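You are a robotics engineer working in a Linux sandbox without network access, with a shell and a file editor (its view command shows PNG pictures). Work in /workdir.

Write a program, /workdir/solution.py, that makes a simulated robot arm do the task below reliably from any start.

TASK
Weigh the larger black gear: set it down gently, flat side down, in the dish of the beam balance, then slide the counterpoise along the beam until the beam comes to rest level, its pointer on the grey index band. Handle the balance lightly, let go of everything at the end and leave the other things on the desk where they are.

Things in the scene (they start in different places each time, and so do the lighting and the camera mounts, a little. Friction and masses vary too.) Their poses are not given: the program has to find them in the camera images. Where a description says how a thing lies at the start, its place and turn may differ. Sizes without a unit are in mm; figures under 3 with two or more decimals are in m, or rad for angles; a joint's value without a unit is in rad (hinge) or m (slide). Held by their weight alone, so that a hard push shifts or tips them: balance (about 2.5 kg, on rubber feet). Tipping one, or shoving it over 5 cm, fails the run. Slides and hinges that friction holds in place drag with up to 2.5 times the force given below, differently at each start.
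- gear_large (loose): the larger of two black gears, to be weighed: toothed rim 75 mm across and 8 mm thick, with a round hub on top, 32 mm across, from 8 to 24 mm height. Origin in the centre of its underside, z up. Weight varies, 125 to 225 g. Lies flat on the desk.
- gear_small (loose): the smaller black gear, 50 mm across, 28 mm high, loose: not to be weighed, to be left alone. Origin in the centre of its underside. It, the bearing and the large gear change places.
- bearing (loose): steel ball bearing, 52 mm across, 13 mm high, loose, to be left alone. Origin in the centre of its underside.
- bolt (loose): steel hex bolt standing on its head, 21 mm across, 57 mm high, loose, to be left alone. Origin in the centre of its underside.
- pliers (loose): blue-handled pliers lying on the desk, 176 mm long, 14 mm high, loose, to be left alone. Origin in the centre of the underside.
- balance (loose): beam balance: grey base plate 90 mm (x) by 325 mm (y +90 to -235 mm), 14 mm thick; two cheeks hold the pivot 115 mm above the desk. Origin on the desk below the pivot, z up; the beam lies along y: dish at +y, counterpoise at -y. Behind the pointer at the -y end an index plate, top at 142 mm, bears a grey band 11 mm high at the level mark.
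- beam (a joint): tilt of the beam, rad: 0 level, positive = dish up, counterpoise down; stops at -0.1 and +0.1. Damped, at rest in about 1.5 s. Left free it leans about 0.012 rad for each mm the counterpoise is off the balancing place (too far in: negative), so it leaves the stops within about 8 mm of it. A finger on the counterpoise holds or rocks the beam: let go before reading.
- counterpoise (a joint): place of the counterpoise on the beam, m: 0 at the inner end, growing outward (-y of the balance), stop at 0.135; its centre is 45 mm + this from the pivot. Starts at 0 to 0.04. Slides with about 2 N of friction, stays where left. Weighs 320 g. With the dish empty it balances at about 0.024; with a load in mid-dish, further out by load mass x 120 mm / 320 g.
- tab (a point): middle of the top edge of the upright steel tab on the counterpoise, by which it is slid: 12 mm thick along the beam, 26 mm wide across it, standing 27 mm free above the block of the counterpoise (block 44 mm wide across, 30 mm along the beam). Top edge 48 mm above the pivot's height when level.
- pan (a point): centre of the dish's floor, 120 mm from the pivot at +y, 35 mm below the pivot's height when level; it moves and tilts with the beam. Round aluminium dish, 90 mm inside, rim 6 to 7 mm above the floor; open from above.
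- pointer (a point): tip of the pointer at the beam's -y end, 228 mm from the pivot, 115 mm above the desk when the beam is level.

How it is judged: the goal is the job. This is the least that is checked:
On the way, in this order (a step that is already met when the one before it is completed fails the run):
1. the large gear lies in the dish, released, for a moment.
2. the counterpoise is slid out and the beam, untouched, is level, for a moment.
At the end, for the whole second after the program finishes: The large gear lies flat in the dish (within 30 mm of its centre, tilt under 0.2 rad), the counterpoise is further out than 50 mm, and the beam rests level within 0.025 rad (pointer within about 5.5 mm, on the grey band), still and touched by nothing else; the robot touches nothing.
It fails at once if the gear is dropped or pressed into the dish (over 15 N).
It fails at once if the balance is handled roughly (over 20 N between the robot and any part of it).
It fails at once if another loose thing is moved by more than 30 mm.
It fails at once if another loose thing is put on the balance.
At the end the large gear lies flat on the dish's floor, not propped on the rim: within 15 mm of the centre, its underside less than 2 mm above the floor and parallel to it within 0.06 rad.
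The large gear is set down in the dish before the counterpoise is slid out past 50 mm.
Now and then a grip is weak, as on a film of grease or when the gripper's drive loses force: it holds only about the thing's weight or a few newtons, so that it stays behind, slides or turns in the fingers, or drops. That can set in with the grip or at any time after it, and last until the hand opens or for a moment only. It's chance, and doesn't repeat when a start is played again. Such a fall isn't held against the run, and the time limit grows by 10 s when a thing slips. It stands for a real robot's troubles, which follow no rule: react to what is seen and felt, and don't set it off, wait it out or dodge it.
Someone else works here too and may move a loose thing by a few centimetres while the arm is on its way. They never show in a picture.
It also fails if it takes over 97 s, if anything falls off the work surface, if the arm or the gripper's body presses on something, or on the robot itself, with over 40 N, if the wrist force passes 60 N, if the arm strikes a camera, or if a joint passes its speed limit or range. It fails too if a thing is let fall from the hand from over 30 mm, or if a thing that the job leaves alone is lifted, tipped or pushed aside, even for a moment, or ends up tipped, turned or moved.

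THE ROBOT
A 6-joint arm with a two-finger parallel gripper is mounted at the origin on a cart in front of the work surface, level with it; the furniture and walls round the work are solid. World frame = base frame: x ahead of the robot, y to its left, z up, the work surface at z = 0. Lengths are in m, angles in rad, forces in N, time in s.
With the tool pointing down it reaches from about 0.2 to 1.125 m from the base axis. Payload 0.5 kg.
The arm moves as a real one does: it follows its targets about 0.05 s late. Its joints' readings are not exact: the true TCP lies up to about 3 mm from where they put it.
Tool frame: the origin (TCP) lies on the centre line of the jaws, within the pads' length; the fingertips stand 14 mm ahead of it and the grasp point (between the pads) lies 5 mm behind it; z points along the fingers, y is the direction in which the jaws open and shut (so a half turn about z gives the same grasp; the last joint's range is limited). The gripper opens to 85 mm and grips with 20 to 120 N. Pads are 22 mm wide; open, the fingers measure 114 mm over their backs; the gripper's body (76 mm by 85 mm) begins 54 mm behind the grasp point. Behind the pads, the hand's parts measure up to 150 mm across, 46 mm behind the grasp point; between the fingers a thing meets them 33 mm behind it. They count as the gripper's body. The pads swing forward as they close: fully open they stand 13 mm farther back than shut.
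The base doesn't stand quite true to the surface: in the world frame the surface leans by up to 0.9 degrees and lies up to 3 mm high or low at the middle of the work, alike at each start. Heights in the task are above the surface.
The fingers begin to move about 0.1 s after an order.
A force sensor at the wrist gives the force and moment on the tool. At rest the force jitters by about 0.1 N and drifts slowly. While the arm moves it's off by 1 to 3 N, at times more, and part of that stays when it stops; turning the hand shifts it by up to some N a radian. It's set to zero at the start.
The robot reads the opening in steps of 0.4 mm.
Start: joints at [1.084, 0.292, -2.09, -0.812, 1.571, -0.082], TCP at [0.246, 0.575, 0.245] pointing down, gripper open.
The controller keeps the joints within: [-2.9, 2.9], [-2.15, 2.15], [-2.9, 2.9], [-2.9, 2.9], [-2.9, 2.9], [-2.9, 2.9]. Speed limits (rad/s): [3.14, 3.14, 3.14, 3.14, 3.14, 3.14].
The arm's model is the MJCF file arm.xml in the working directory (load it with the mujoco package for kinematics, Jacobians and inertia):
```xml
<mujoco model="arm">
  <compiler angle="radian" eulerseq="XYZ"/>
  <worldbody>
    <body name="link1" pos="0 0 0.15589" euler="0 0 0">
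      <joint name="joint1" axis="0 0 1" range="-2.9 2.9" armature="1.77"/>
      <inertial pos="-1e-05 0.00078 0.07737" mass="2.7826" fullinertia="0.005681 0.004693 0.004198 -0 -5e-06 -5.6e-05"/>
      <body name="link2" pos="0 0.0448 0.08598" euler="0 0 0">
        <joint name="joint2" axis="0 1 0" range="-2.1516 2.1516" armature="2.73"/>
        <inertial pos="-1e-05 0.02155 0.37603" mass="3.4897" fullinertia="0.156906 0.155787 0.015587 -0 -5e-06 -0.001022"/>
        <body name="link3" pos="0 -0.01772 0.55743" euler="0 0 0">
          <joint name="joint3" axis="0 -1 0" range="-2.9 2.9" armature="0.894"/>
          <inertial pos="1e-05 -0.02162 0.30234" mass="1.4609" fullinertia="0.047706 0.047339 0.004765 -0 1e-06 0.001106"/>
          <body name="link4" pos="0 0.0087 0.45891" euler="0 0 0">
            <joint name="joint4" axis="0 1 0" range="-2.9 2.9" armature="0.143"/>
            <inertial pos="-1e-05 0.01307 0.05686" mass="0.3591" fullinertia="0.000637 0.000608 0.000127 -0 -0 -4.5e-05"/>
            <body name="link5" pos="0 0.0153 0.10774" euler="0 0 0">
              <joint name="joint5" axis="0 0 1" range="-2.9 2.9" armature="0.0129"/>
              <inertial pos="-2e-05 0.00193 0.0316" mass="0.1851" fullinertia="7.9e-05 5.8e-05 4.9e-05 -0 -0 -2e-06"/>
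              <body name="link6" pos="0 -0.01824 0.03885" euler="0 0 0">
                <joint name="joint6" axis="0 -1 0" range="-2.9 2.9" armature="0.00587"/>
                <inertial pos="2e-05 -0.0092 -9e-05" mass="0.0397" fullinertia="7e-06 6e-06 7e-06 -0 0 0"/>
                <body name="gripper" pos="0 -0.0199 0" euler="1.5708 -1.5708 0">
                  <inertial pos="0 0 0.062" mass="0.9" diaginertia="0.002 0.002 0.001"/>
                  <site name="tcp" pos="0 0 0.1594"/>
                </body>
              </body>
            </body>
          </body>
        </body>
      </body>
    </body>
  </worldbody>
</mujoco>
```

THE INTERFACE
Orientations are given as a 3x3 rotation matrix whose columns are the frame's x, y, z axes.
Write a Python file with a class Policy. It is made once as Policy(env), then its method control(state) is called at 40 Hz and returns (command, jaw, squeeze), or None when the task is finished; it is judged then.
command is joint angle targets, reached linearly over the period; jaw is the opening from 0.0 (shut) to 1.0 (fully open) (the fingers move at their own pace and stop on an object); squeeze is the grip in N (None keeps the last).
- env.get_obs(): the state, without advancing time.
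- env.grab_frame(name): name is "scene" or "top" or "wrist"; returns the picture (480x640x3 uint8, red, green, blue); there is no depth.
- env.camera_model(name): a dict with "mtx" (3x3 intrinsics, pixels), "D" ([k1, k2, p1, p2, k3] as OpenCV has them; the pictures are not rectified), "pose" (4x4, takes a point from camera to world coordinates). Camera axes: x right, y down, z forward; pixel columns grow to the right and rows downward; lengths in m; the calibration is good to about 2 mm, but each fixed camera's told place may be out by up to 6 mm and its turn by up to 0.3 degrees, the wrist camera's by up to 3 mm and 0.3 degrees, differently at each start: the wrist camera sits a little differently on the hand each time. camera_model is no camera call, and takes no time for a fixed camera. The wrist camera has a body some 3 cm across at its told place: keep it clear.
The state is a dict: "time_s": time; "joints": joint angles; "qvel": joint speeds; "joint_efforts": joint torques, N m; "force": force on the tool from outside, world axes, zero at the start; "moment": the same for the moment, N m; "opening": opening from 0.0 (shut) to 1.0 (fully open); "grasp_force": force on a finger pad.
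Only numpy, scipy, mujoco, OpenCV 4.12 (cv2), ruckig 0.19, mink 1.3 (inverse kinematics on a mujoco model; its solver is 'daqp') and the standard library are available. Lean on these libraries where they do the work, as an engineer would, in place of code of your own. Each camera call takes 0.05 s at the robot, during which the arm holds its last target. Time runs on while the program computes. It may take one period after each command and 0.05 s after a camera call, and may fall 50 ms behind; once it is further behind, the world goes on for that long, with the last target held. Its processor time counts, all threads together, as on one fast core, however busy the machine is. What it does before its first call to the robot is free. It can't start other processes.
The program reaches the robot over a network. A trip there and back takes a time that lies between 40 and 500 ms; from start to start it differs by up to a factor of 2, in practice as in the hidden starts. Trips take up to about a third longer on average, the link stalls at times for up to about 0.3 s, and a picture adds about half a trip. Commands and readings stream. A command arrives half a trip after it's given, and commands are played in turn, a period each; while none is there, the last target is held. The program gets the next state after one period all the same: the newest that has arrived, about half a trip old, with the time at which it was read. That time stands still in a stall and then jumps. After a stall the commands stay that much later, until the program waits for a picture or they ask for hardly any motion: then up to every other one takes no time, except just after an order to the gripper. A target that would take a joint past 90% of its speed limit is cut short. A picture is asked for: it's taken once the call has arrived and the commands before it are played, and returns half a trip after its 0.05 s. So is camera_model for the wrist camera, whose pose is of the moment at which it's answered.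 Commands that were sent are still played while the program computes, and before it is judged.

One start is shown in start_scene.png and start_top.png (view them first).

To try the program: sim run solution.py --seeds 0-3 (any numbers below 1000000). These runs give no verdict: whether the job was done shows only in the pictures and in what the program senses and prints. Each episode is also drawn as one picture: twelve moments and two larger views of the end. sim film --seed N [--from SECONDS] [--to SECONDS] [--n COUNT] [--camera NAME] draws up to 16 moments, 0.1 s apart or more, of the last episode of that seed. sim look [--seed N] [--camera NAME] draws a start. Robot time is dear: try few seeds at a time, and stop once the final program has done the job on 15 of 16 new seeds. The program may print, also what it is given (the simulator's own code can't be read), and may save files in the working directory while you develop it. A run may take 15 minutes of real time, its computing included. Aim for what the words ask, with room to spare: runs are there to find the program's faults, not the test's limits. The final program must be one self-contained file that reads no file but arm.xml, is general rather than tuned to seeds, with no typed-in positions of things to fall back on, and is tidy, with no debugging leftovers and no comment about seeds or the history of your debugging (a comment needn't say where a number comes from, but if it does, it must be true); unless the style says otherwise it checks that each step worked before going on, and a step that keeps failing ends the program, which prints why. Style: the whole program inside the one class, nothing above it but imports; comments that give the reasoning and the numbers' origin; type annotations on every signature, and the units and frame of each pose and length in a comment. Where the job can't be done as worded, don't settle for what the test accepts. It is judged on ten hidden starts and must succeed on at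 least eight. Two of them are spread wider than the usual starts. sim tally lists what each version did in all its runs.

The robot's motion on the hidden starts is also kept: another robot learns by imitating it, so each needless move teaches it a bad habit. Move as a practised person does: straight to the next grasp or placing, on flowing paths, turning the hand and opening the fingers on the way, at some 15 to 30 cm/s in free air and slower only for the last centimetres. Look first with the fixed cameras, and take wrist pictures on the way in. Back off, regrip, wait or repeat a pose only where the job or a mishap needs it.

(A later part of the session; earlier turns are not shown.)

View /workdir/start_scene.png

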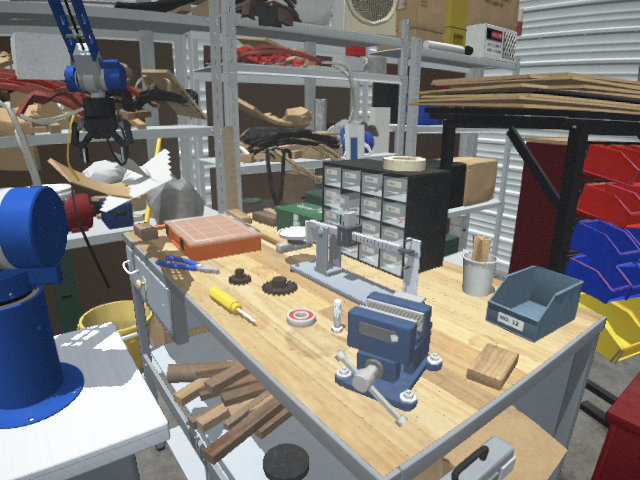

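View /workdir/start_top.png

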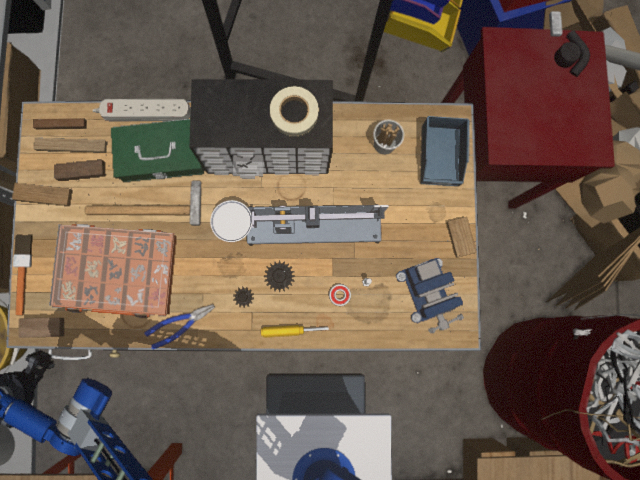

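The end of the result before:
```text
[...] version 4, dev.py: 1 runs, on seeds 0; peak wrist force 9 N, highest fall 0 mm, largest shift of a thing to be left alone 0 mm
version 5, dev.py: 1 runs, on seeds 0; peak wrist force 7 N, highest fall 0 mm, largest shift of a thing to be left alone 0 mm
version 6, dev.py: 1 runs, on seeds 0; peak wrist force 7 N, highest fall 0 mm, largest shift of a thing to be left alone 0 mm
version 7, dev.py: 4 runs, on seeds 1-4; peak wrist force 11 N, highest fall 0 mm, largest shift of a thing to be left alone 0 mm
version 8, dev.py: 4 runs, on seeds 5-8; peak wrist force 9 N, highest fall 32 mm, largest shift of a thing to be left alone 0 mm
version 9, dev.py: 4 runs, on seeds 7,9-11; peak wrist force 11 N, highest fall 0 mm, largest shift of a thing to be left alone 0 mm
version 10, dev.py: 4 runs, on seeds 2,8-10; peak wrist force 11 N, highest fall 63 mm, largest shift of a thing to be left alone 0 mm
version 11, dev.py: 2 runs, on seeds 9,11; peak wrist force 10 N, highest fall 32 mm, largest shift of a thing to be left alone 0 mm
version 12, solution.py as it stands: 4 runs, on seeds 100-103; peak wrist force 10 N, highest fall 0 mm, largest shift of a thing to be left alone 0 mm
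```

```bash
cd /workdir && sim film --seed 101 --from 4.6 --to 8.4 --n 16 --camera wrist
```

```text
picture: /workdir/pics/part_4_101.png
```

View /workdir/pics/part_4_101.png

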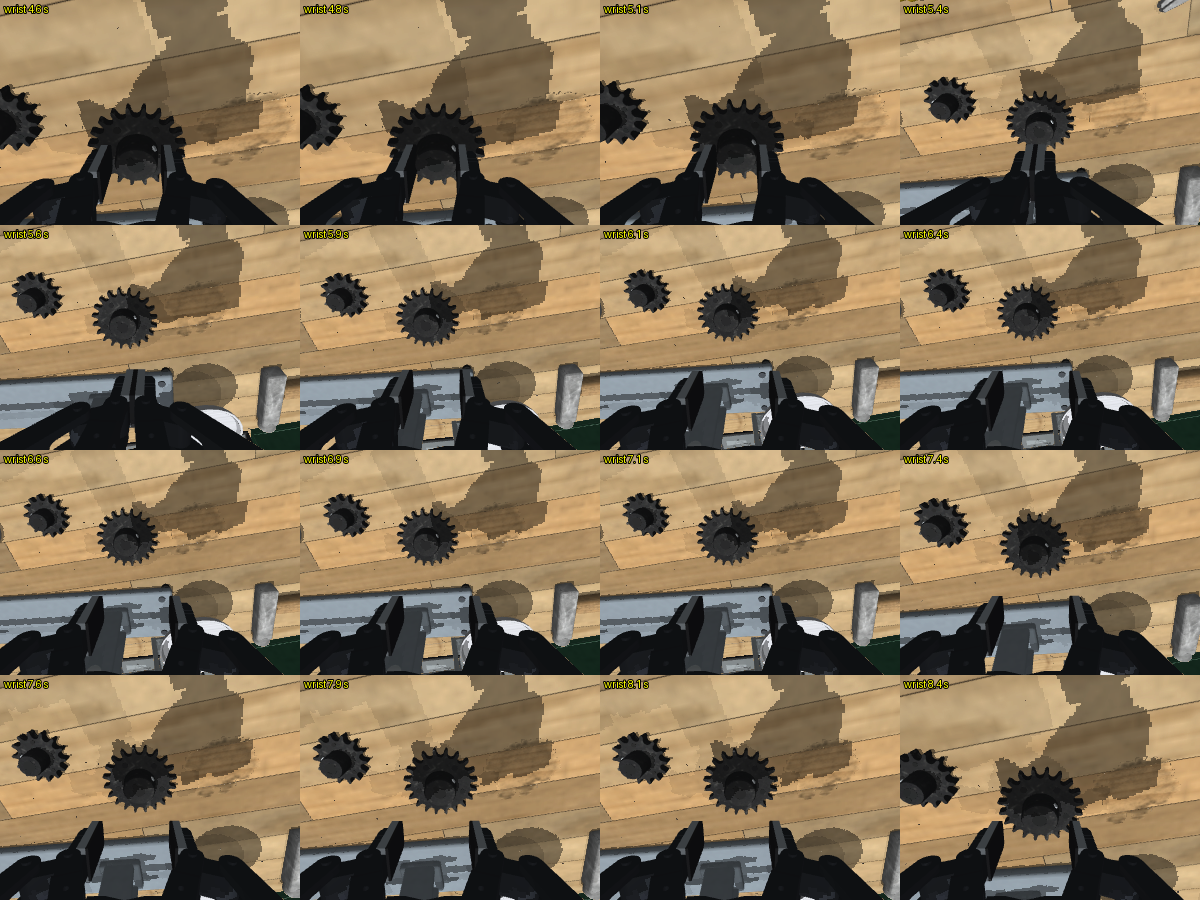

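```bash
cd /workdir && sim run solution.py --seeds 104-107
```

```text
seed 104: ran (22.64 s, 0.68 s of it while the program computed)
  peaks (forces smoothed over 0.04 s; joint_speed as a share of its limit): {'wrist_N': 5.41, 'joint_speed': 0.38}
  printed:
    Level within 0.011 rad; counterpoise at 0.0977 m.
seed 105: ran (23.23 s, 0.95 s of it while the program computed)
  peaks (forces smoothed over 0.04 s; joint_speed as a share of its limit): {'wrist_N': 8.82, 'joint_speed': 0.38}; upsets: ['gear_large was moved 29 mm at 2.8 s']
  printed:
    Level within 0.002 rad; counterpoise at 0.0996 m.
seed 106: ran (23.14 s, 0.7 s of it while the program computed)
  peaks (forces smoothed over 0.04 s; joint_speed as a share of its limit): {'wrist_N': 6.08, 'joint_speed': 0.33}
  printed:
    Level within 0.005 rad; counterpoise at 0.0866 m.
seed 107: ran (22.87 s, 0.67 s of it while the program computed)
  peaks (forces smoothed over 0.04 s; joint_speed as a share of its limit): {'wrist_N': 6.33, 'joint_speed': 0.38}
  printed:
    Level within 0.000 rad; counterpoise at 0.0905 m.
seed 104 drawn, picture: /workdir/pics/film_33_104.png
seed 105 drawn, picture: /workdir/pics/film_33_105.png
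seed 106 drawn, picture: /workdir/pics/film_33_106.png
seed 107 drawn, picture: /workdir/pics/film_33_107.png
4 run
```

```bash
cd /workdir && cat > ends.py <<'EOF'
import sys,glob,cv2,numpy as np
rows=[]
for s in sys.argv[1:]:
    im=cv2.imread(sorted(glob.glob(f'pics/film_*_{s}.png'))[-1])[675:]
    cv2.putText(im,s,(500,30),0,1,(0,255,255),2); rows.append(im)
cv2.imwrite('m.png',np.vstack(rows))
EOF
python ends.py 104 105 106 107; sim tally | tail -1
```

View /workdir/m.png

```text
version 12, solution.py as it stands: 8 runs, on seeds 100-107; peak wrist force 10 N, highest fall 0 mm, largest shift of a thing to be left alone 0 mm
```

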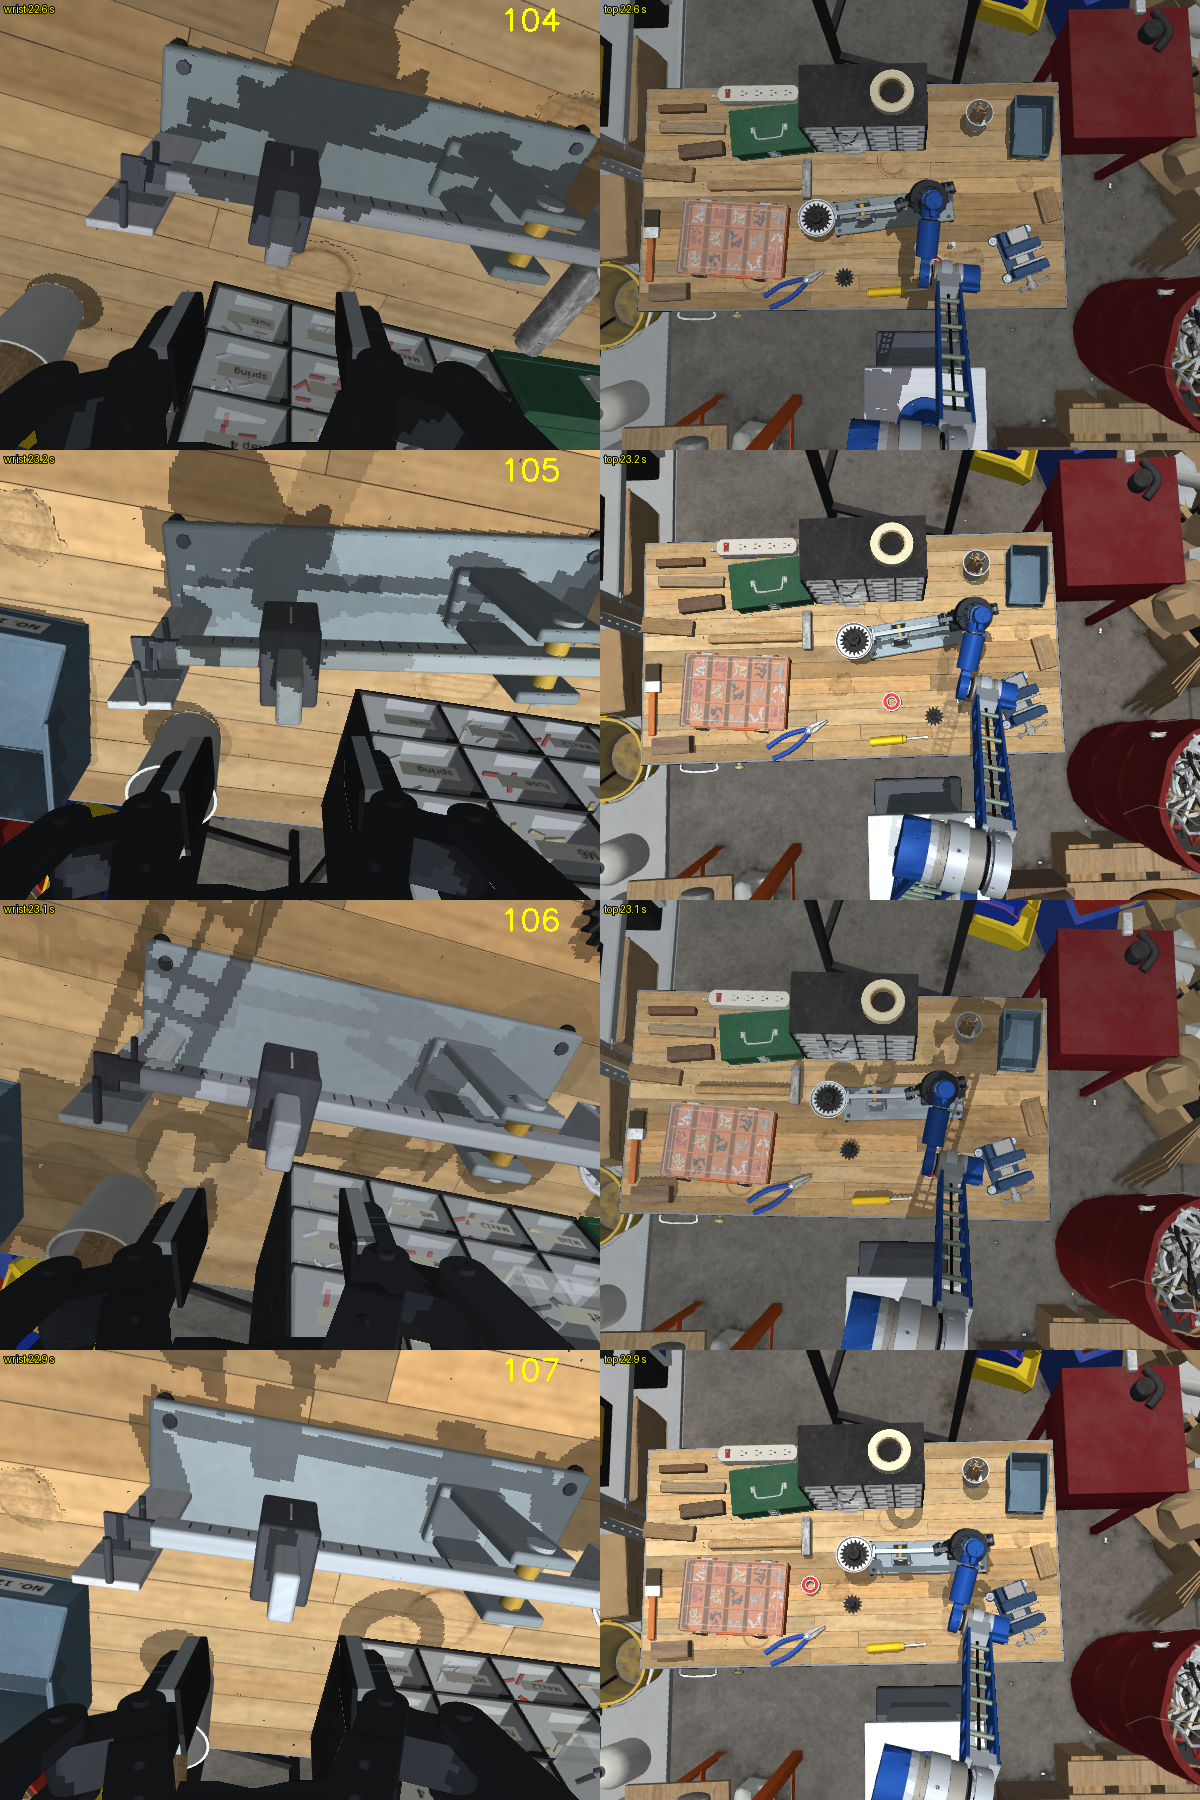

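```bash
cd /workdir && sim run solution.py --seeds 108-111; python ends.py 108 109 110 111; sim tally | tail -1
```

View /workdir/m.png

```text
seed 108: ran (24.94 s, 1.09 s of it while the program computed)
  peaks (forces smoothed over 0.04 s; joint_speed as a share of its limit): {'wrist_N': 6.83, 'joint_speed': 0.29}; upsets: ['gear_large was moved 27 mm at 3.1 s']
  printed:
    Level within 0.008 rad; counterpoise at 0.1030 m.
seed 109: ran (23.92 s, 0.82 s of it while the program computed)
  peaks (forces smoothed over 0.04 s; joint_speed as a share of its limit): {'wrist_N': 10.12, 'joint_speed': 0.35}
  printed:
    Level within 0.000 rad; counterpoise at 0.0948 m.
seed 110: ran (27.62 s, 1.26 s of it while the program computed)
  peaks (forces smoothed over 0.04 s; joint_speed as a share of its limit): {'wrist_N': 8.32, 'joint_speed': 0.35}
  printed:
    The gear is not where it should be; looking for it.
    Level within 0.003 rad; counterpoise at 0.0883 m.
seed 111: ran (22.75 s, 0.92 s of it while the program computed)
  peaks (forces smoothed over 0.04 s; joint_speed as a share of its limit): {'wrist_N': 7.54, 'joint_speed': 0.34}
  printed:
    Level within 0.010 rad; counterpoise at 0.1019 m.
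seed 108 drawn, picture: /workdir/pics/film_37_108.png
seed 109 drawn, picture: /workdir/pics/film_37_109.png
seed 110 drawn, picture: /workdir/pics/film_37_110.png
seed 111 drawn, picture: /workdir/pics/film_37_111.png
4 run
version 12, solution.py as it stands: 12 runs, on seeds 100-111; peak wrist force 10 N, highest fall 0 mm, largest shift of a thing to be left alone 0 mm
```

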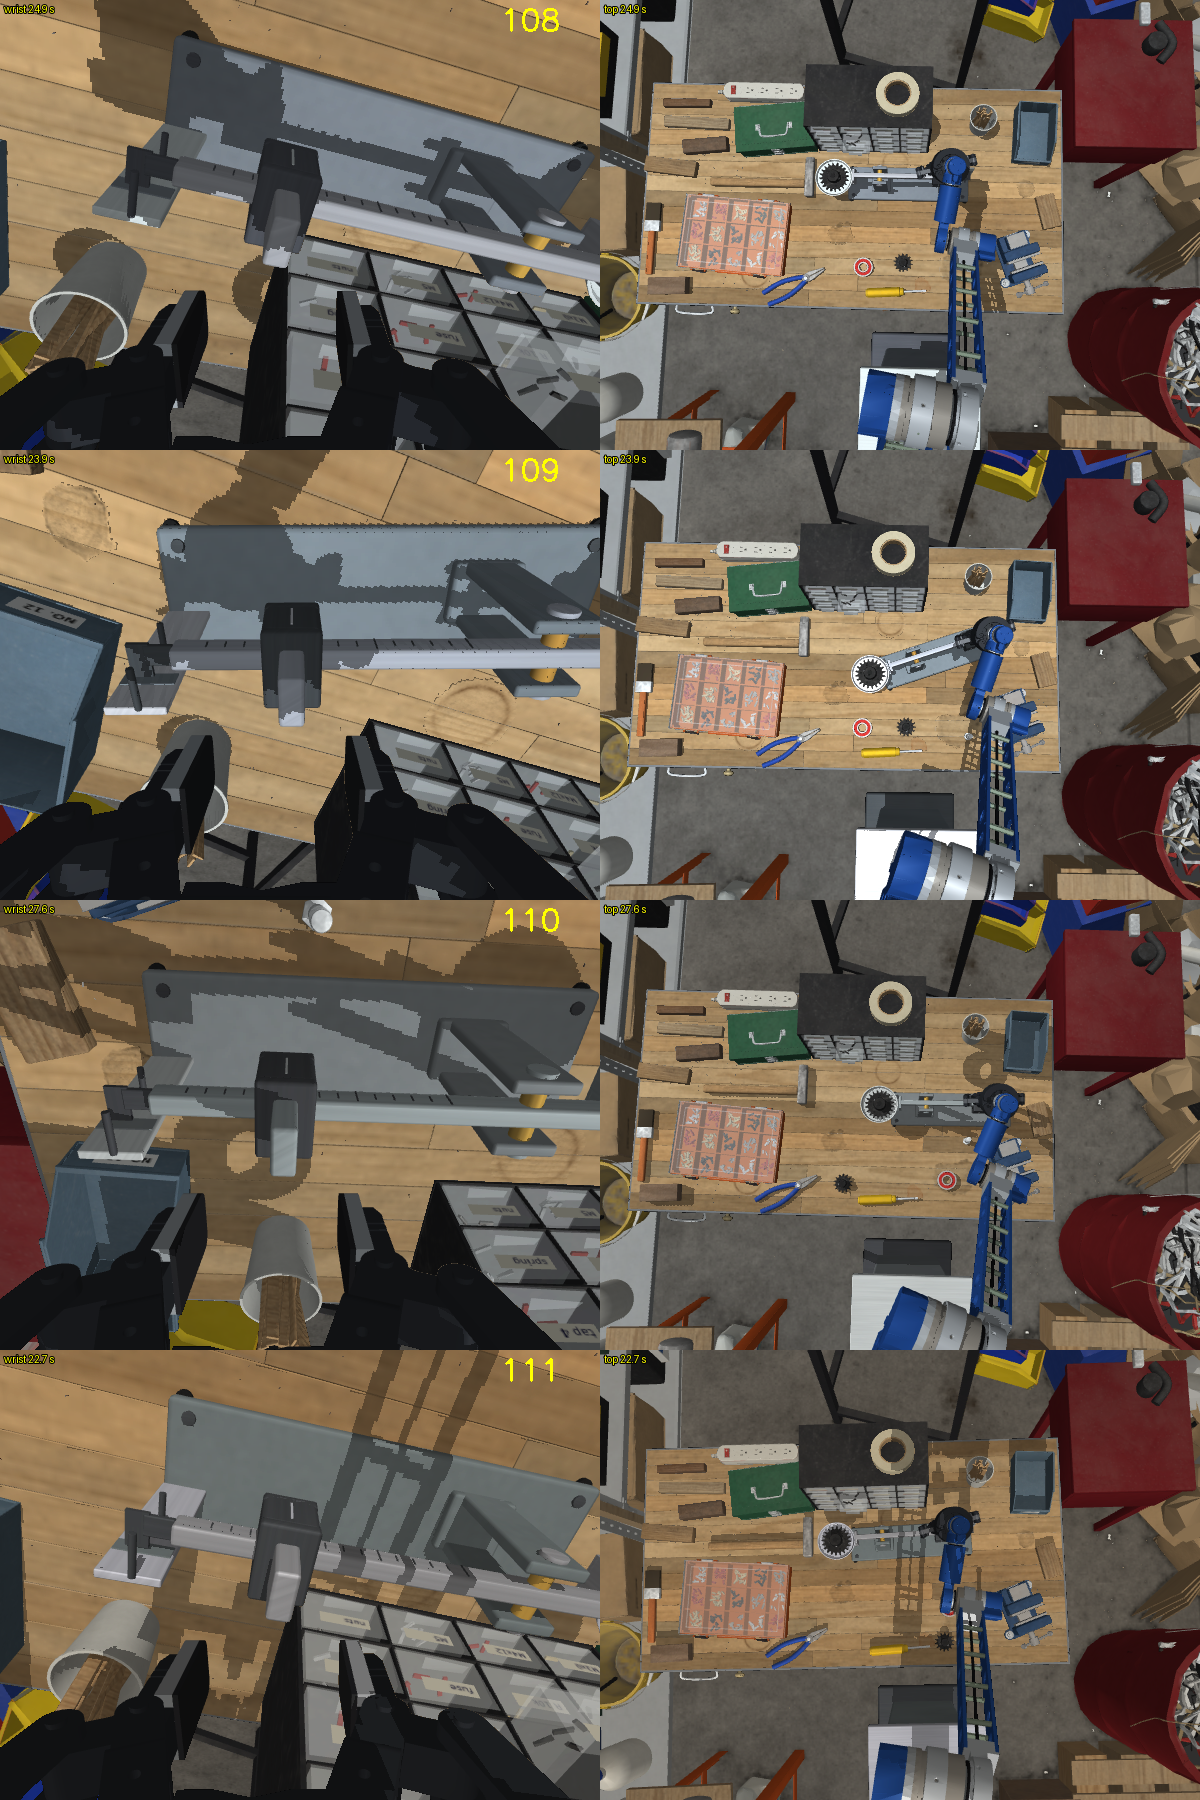

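```bash
cd /workdir && sim film --seed 110 --from 4.2 --to 9 --n 16 --camera wrist; cp $(ls -t pics/part_*_110.png | head -1) p.png; sim run solution.py --seeds 112-115; python ends.py 112 113 114 115; sim tally | tail -1
```

View /workdir/p.png

View /workdir/m.png

```text
picture: /workdir/pics/part_5_110.png
seed 112: ran (24.5 s, 0.69 s of it while the program computed)
  peaks (forces smoothed over 0.04 s; joint_speed as a share of its limit): {'wrist_N': 7.53, 'joint_speed': 0.41}
  printed:
    Level within 0.001 rad; counterpoise at 0.0995 m.
seed 113: ran (28.18 s, 1.09 s of it while the program computed)
  peaks (forces smoothed over 0.04 s; joint_speed as a share of its limit): {'wrist_N': 7.64, 'joint_speed': 0.37}
  printed:
    Level within 0.005 rad; counterpoise at 0.1068 m.
seed 114: ran (22.13 s, 0.62 s of it while the program computed)
  peaks (forces smoothed over 0.04 s; joint_speed as a share of its limit): {'wrist_N': 5.48, 'joint_speed': 0.34}
  printed:
    Level within 0.004 rad; counterpoise at 0.0764 m.
seed 115: ran (23.97 s, 1.06 s of it while the program computed)
  peaks (forces smoothed over 0.04 s; joint_speed as a share of its limit): {'wrist_N': 6.18, 'joint_speed': 0.36}
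  printed:
    Level within 0.009 rad; counterpoise at 0.1043 m.
seed 112 drawn, picture: /workdir/pics/film_41_112.png
seed 113 drawn, picture: /workdir/pics/film_41_113.png
seed 114 drawn, picture: /workdir/pics/film_41_114.png
seed 115 drawn, picture: /workdir/pics/film_41_115.png
4 run
version 12, solution.py as it stands: 16 runs, on seeds 100-115; peak wrist force 10 N, highest fall 0 mm, largest shift of a thing to be left alone 0 mm
```

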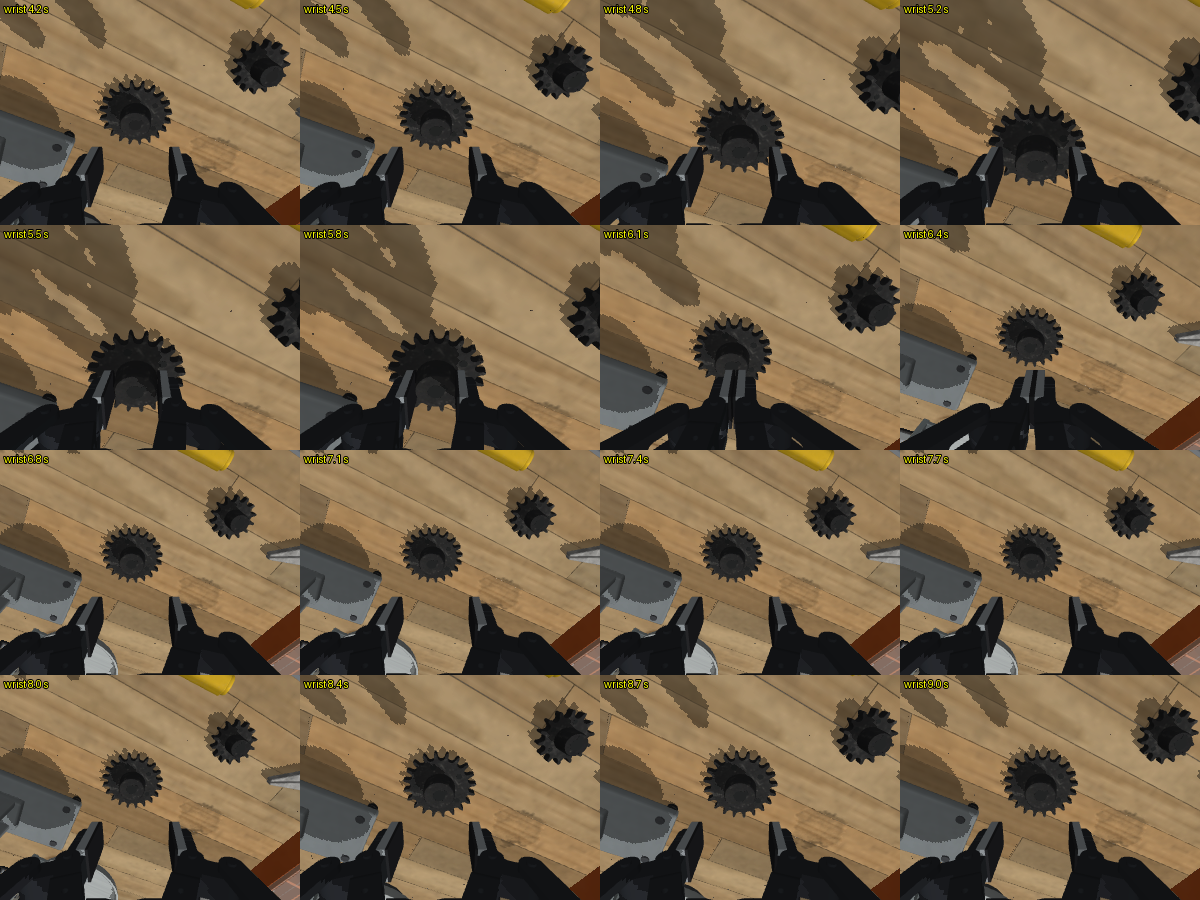

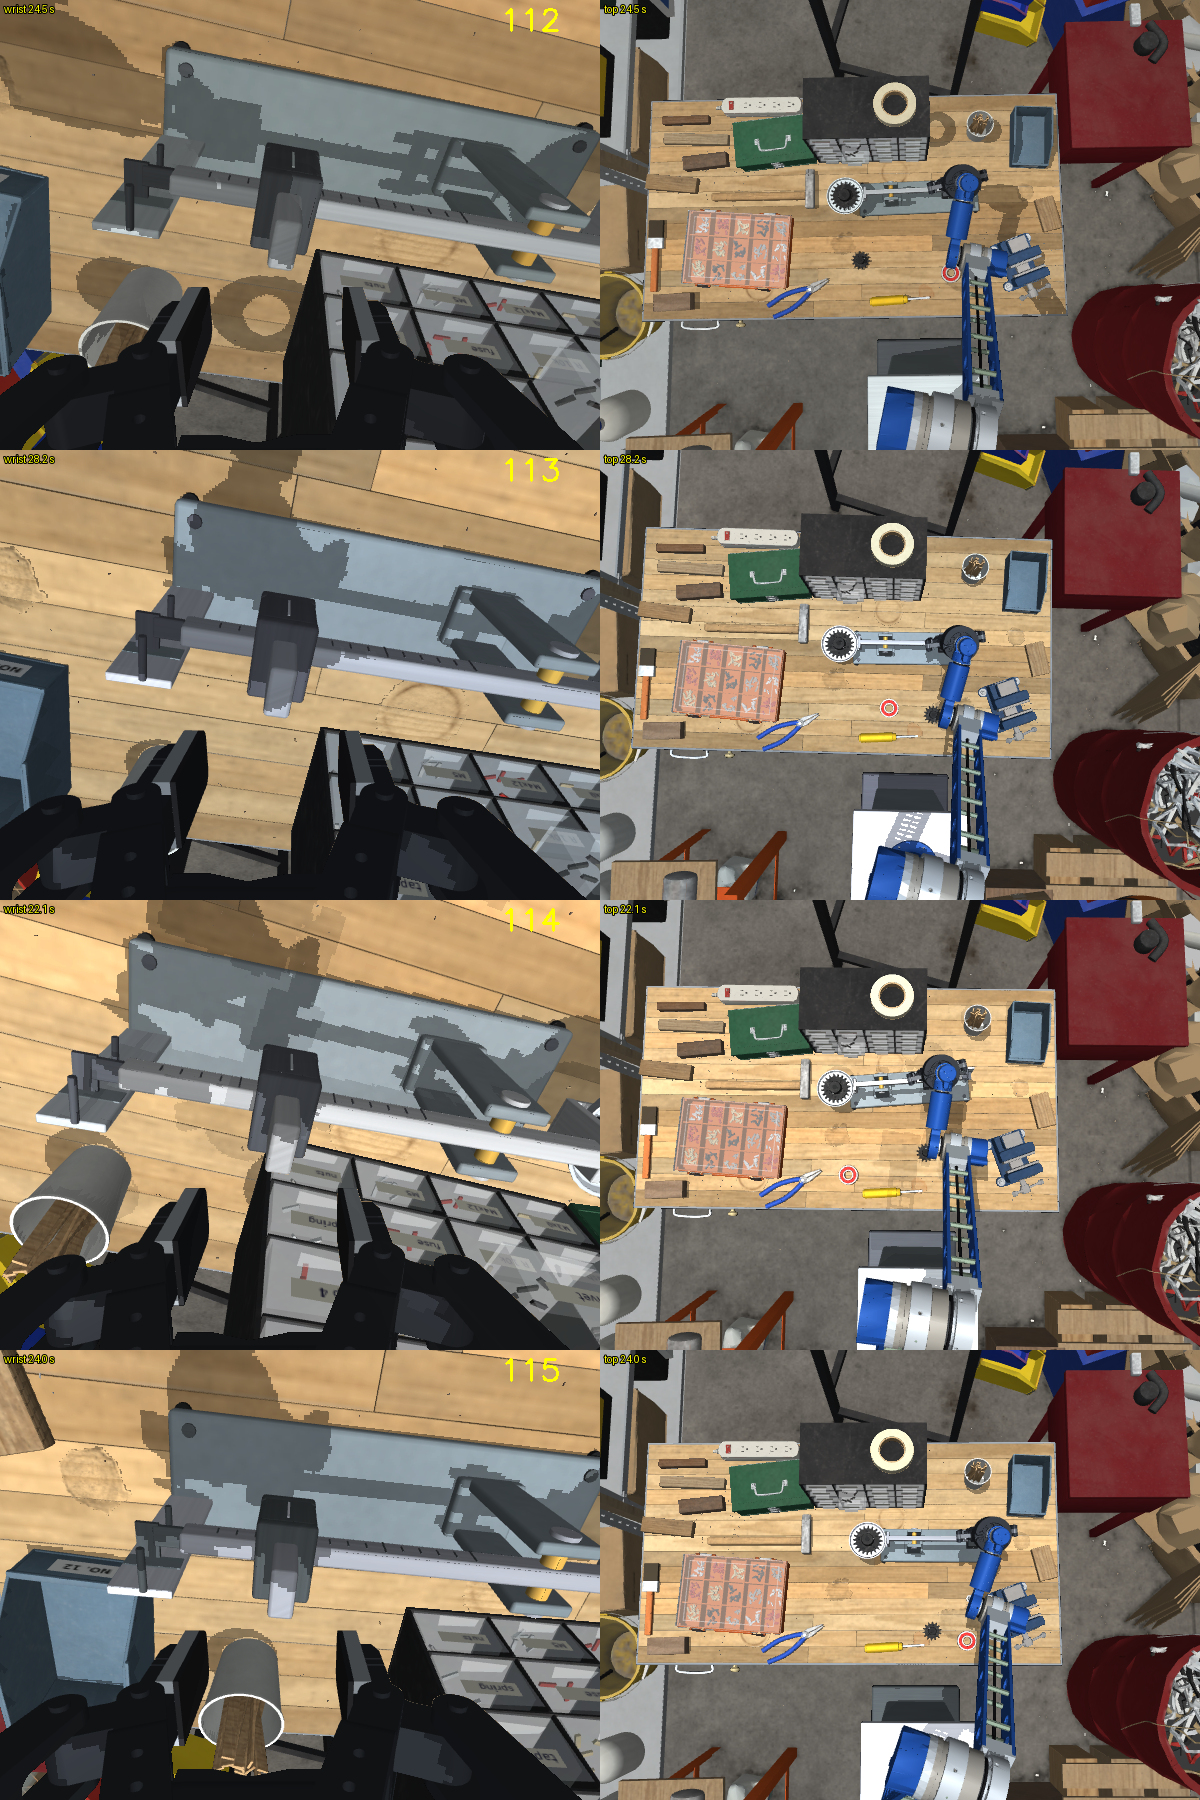

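```bash
cd /workdir && md5sum solution.py; grep -n -i -E "seed|debug|open\(|pickle|todo" solution.py; wc -l solution.py
```

```text
74d16059ab05fd2dd5299c610141406e  solution.py
953 solution.py
```

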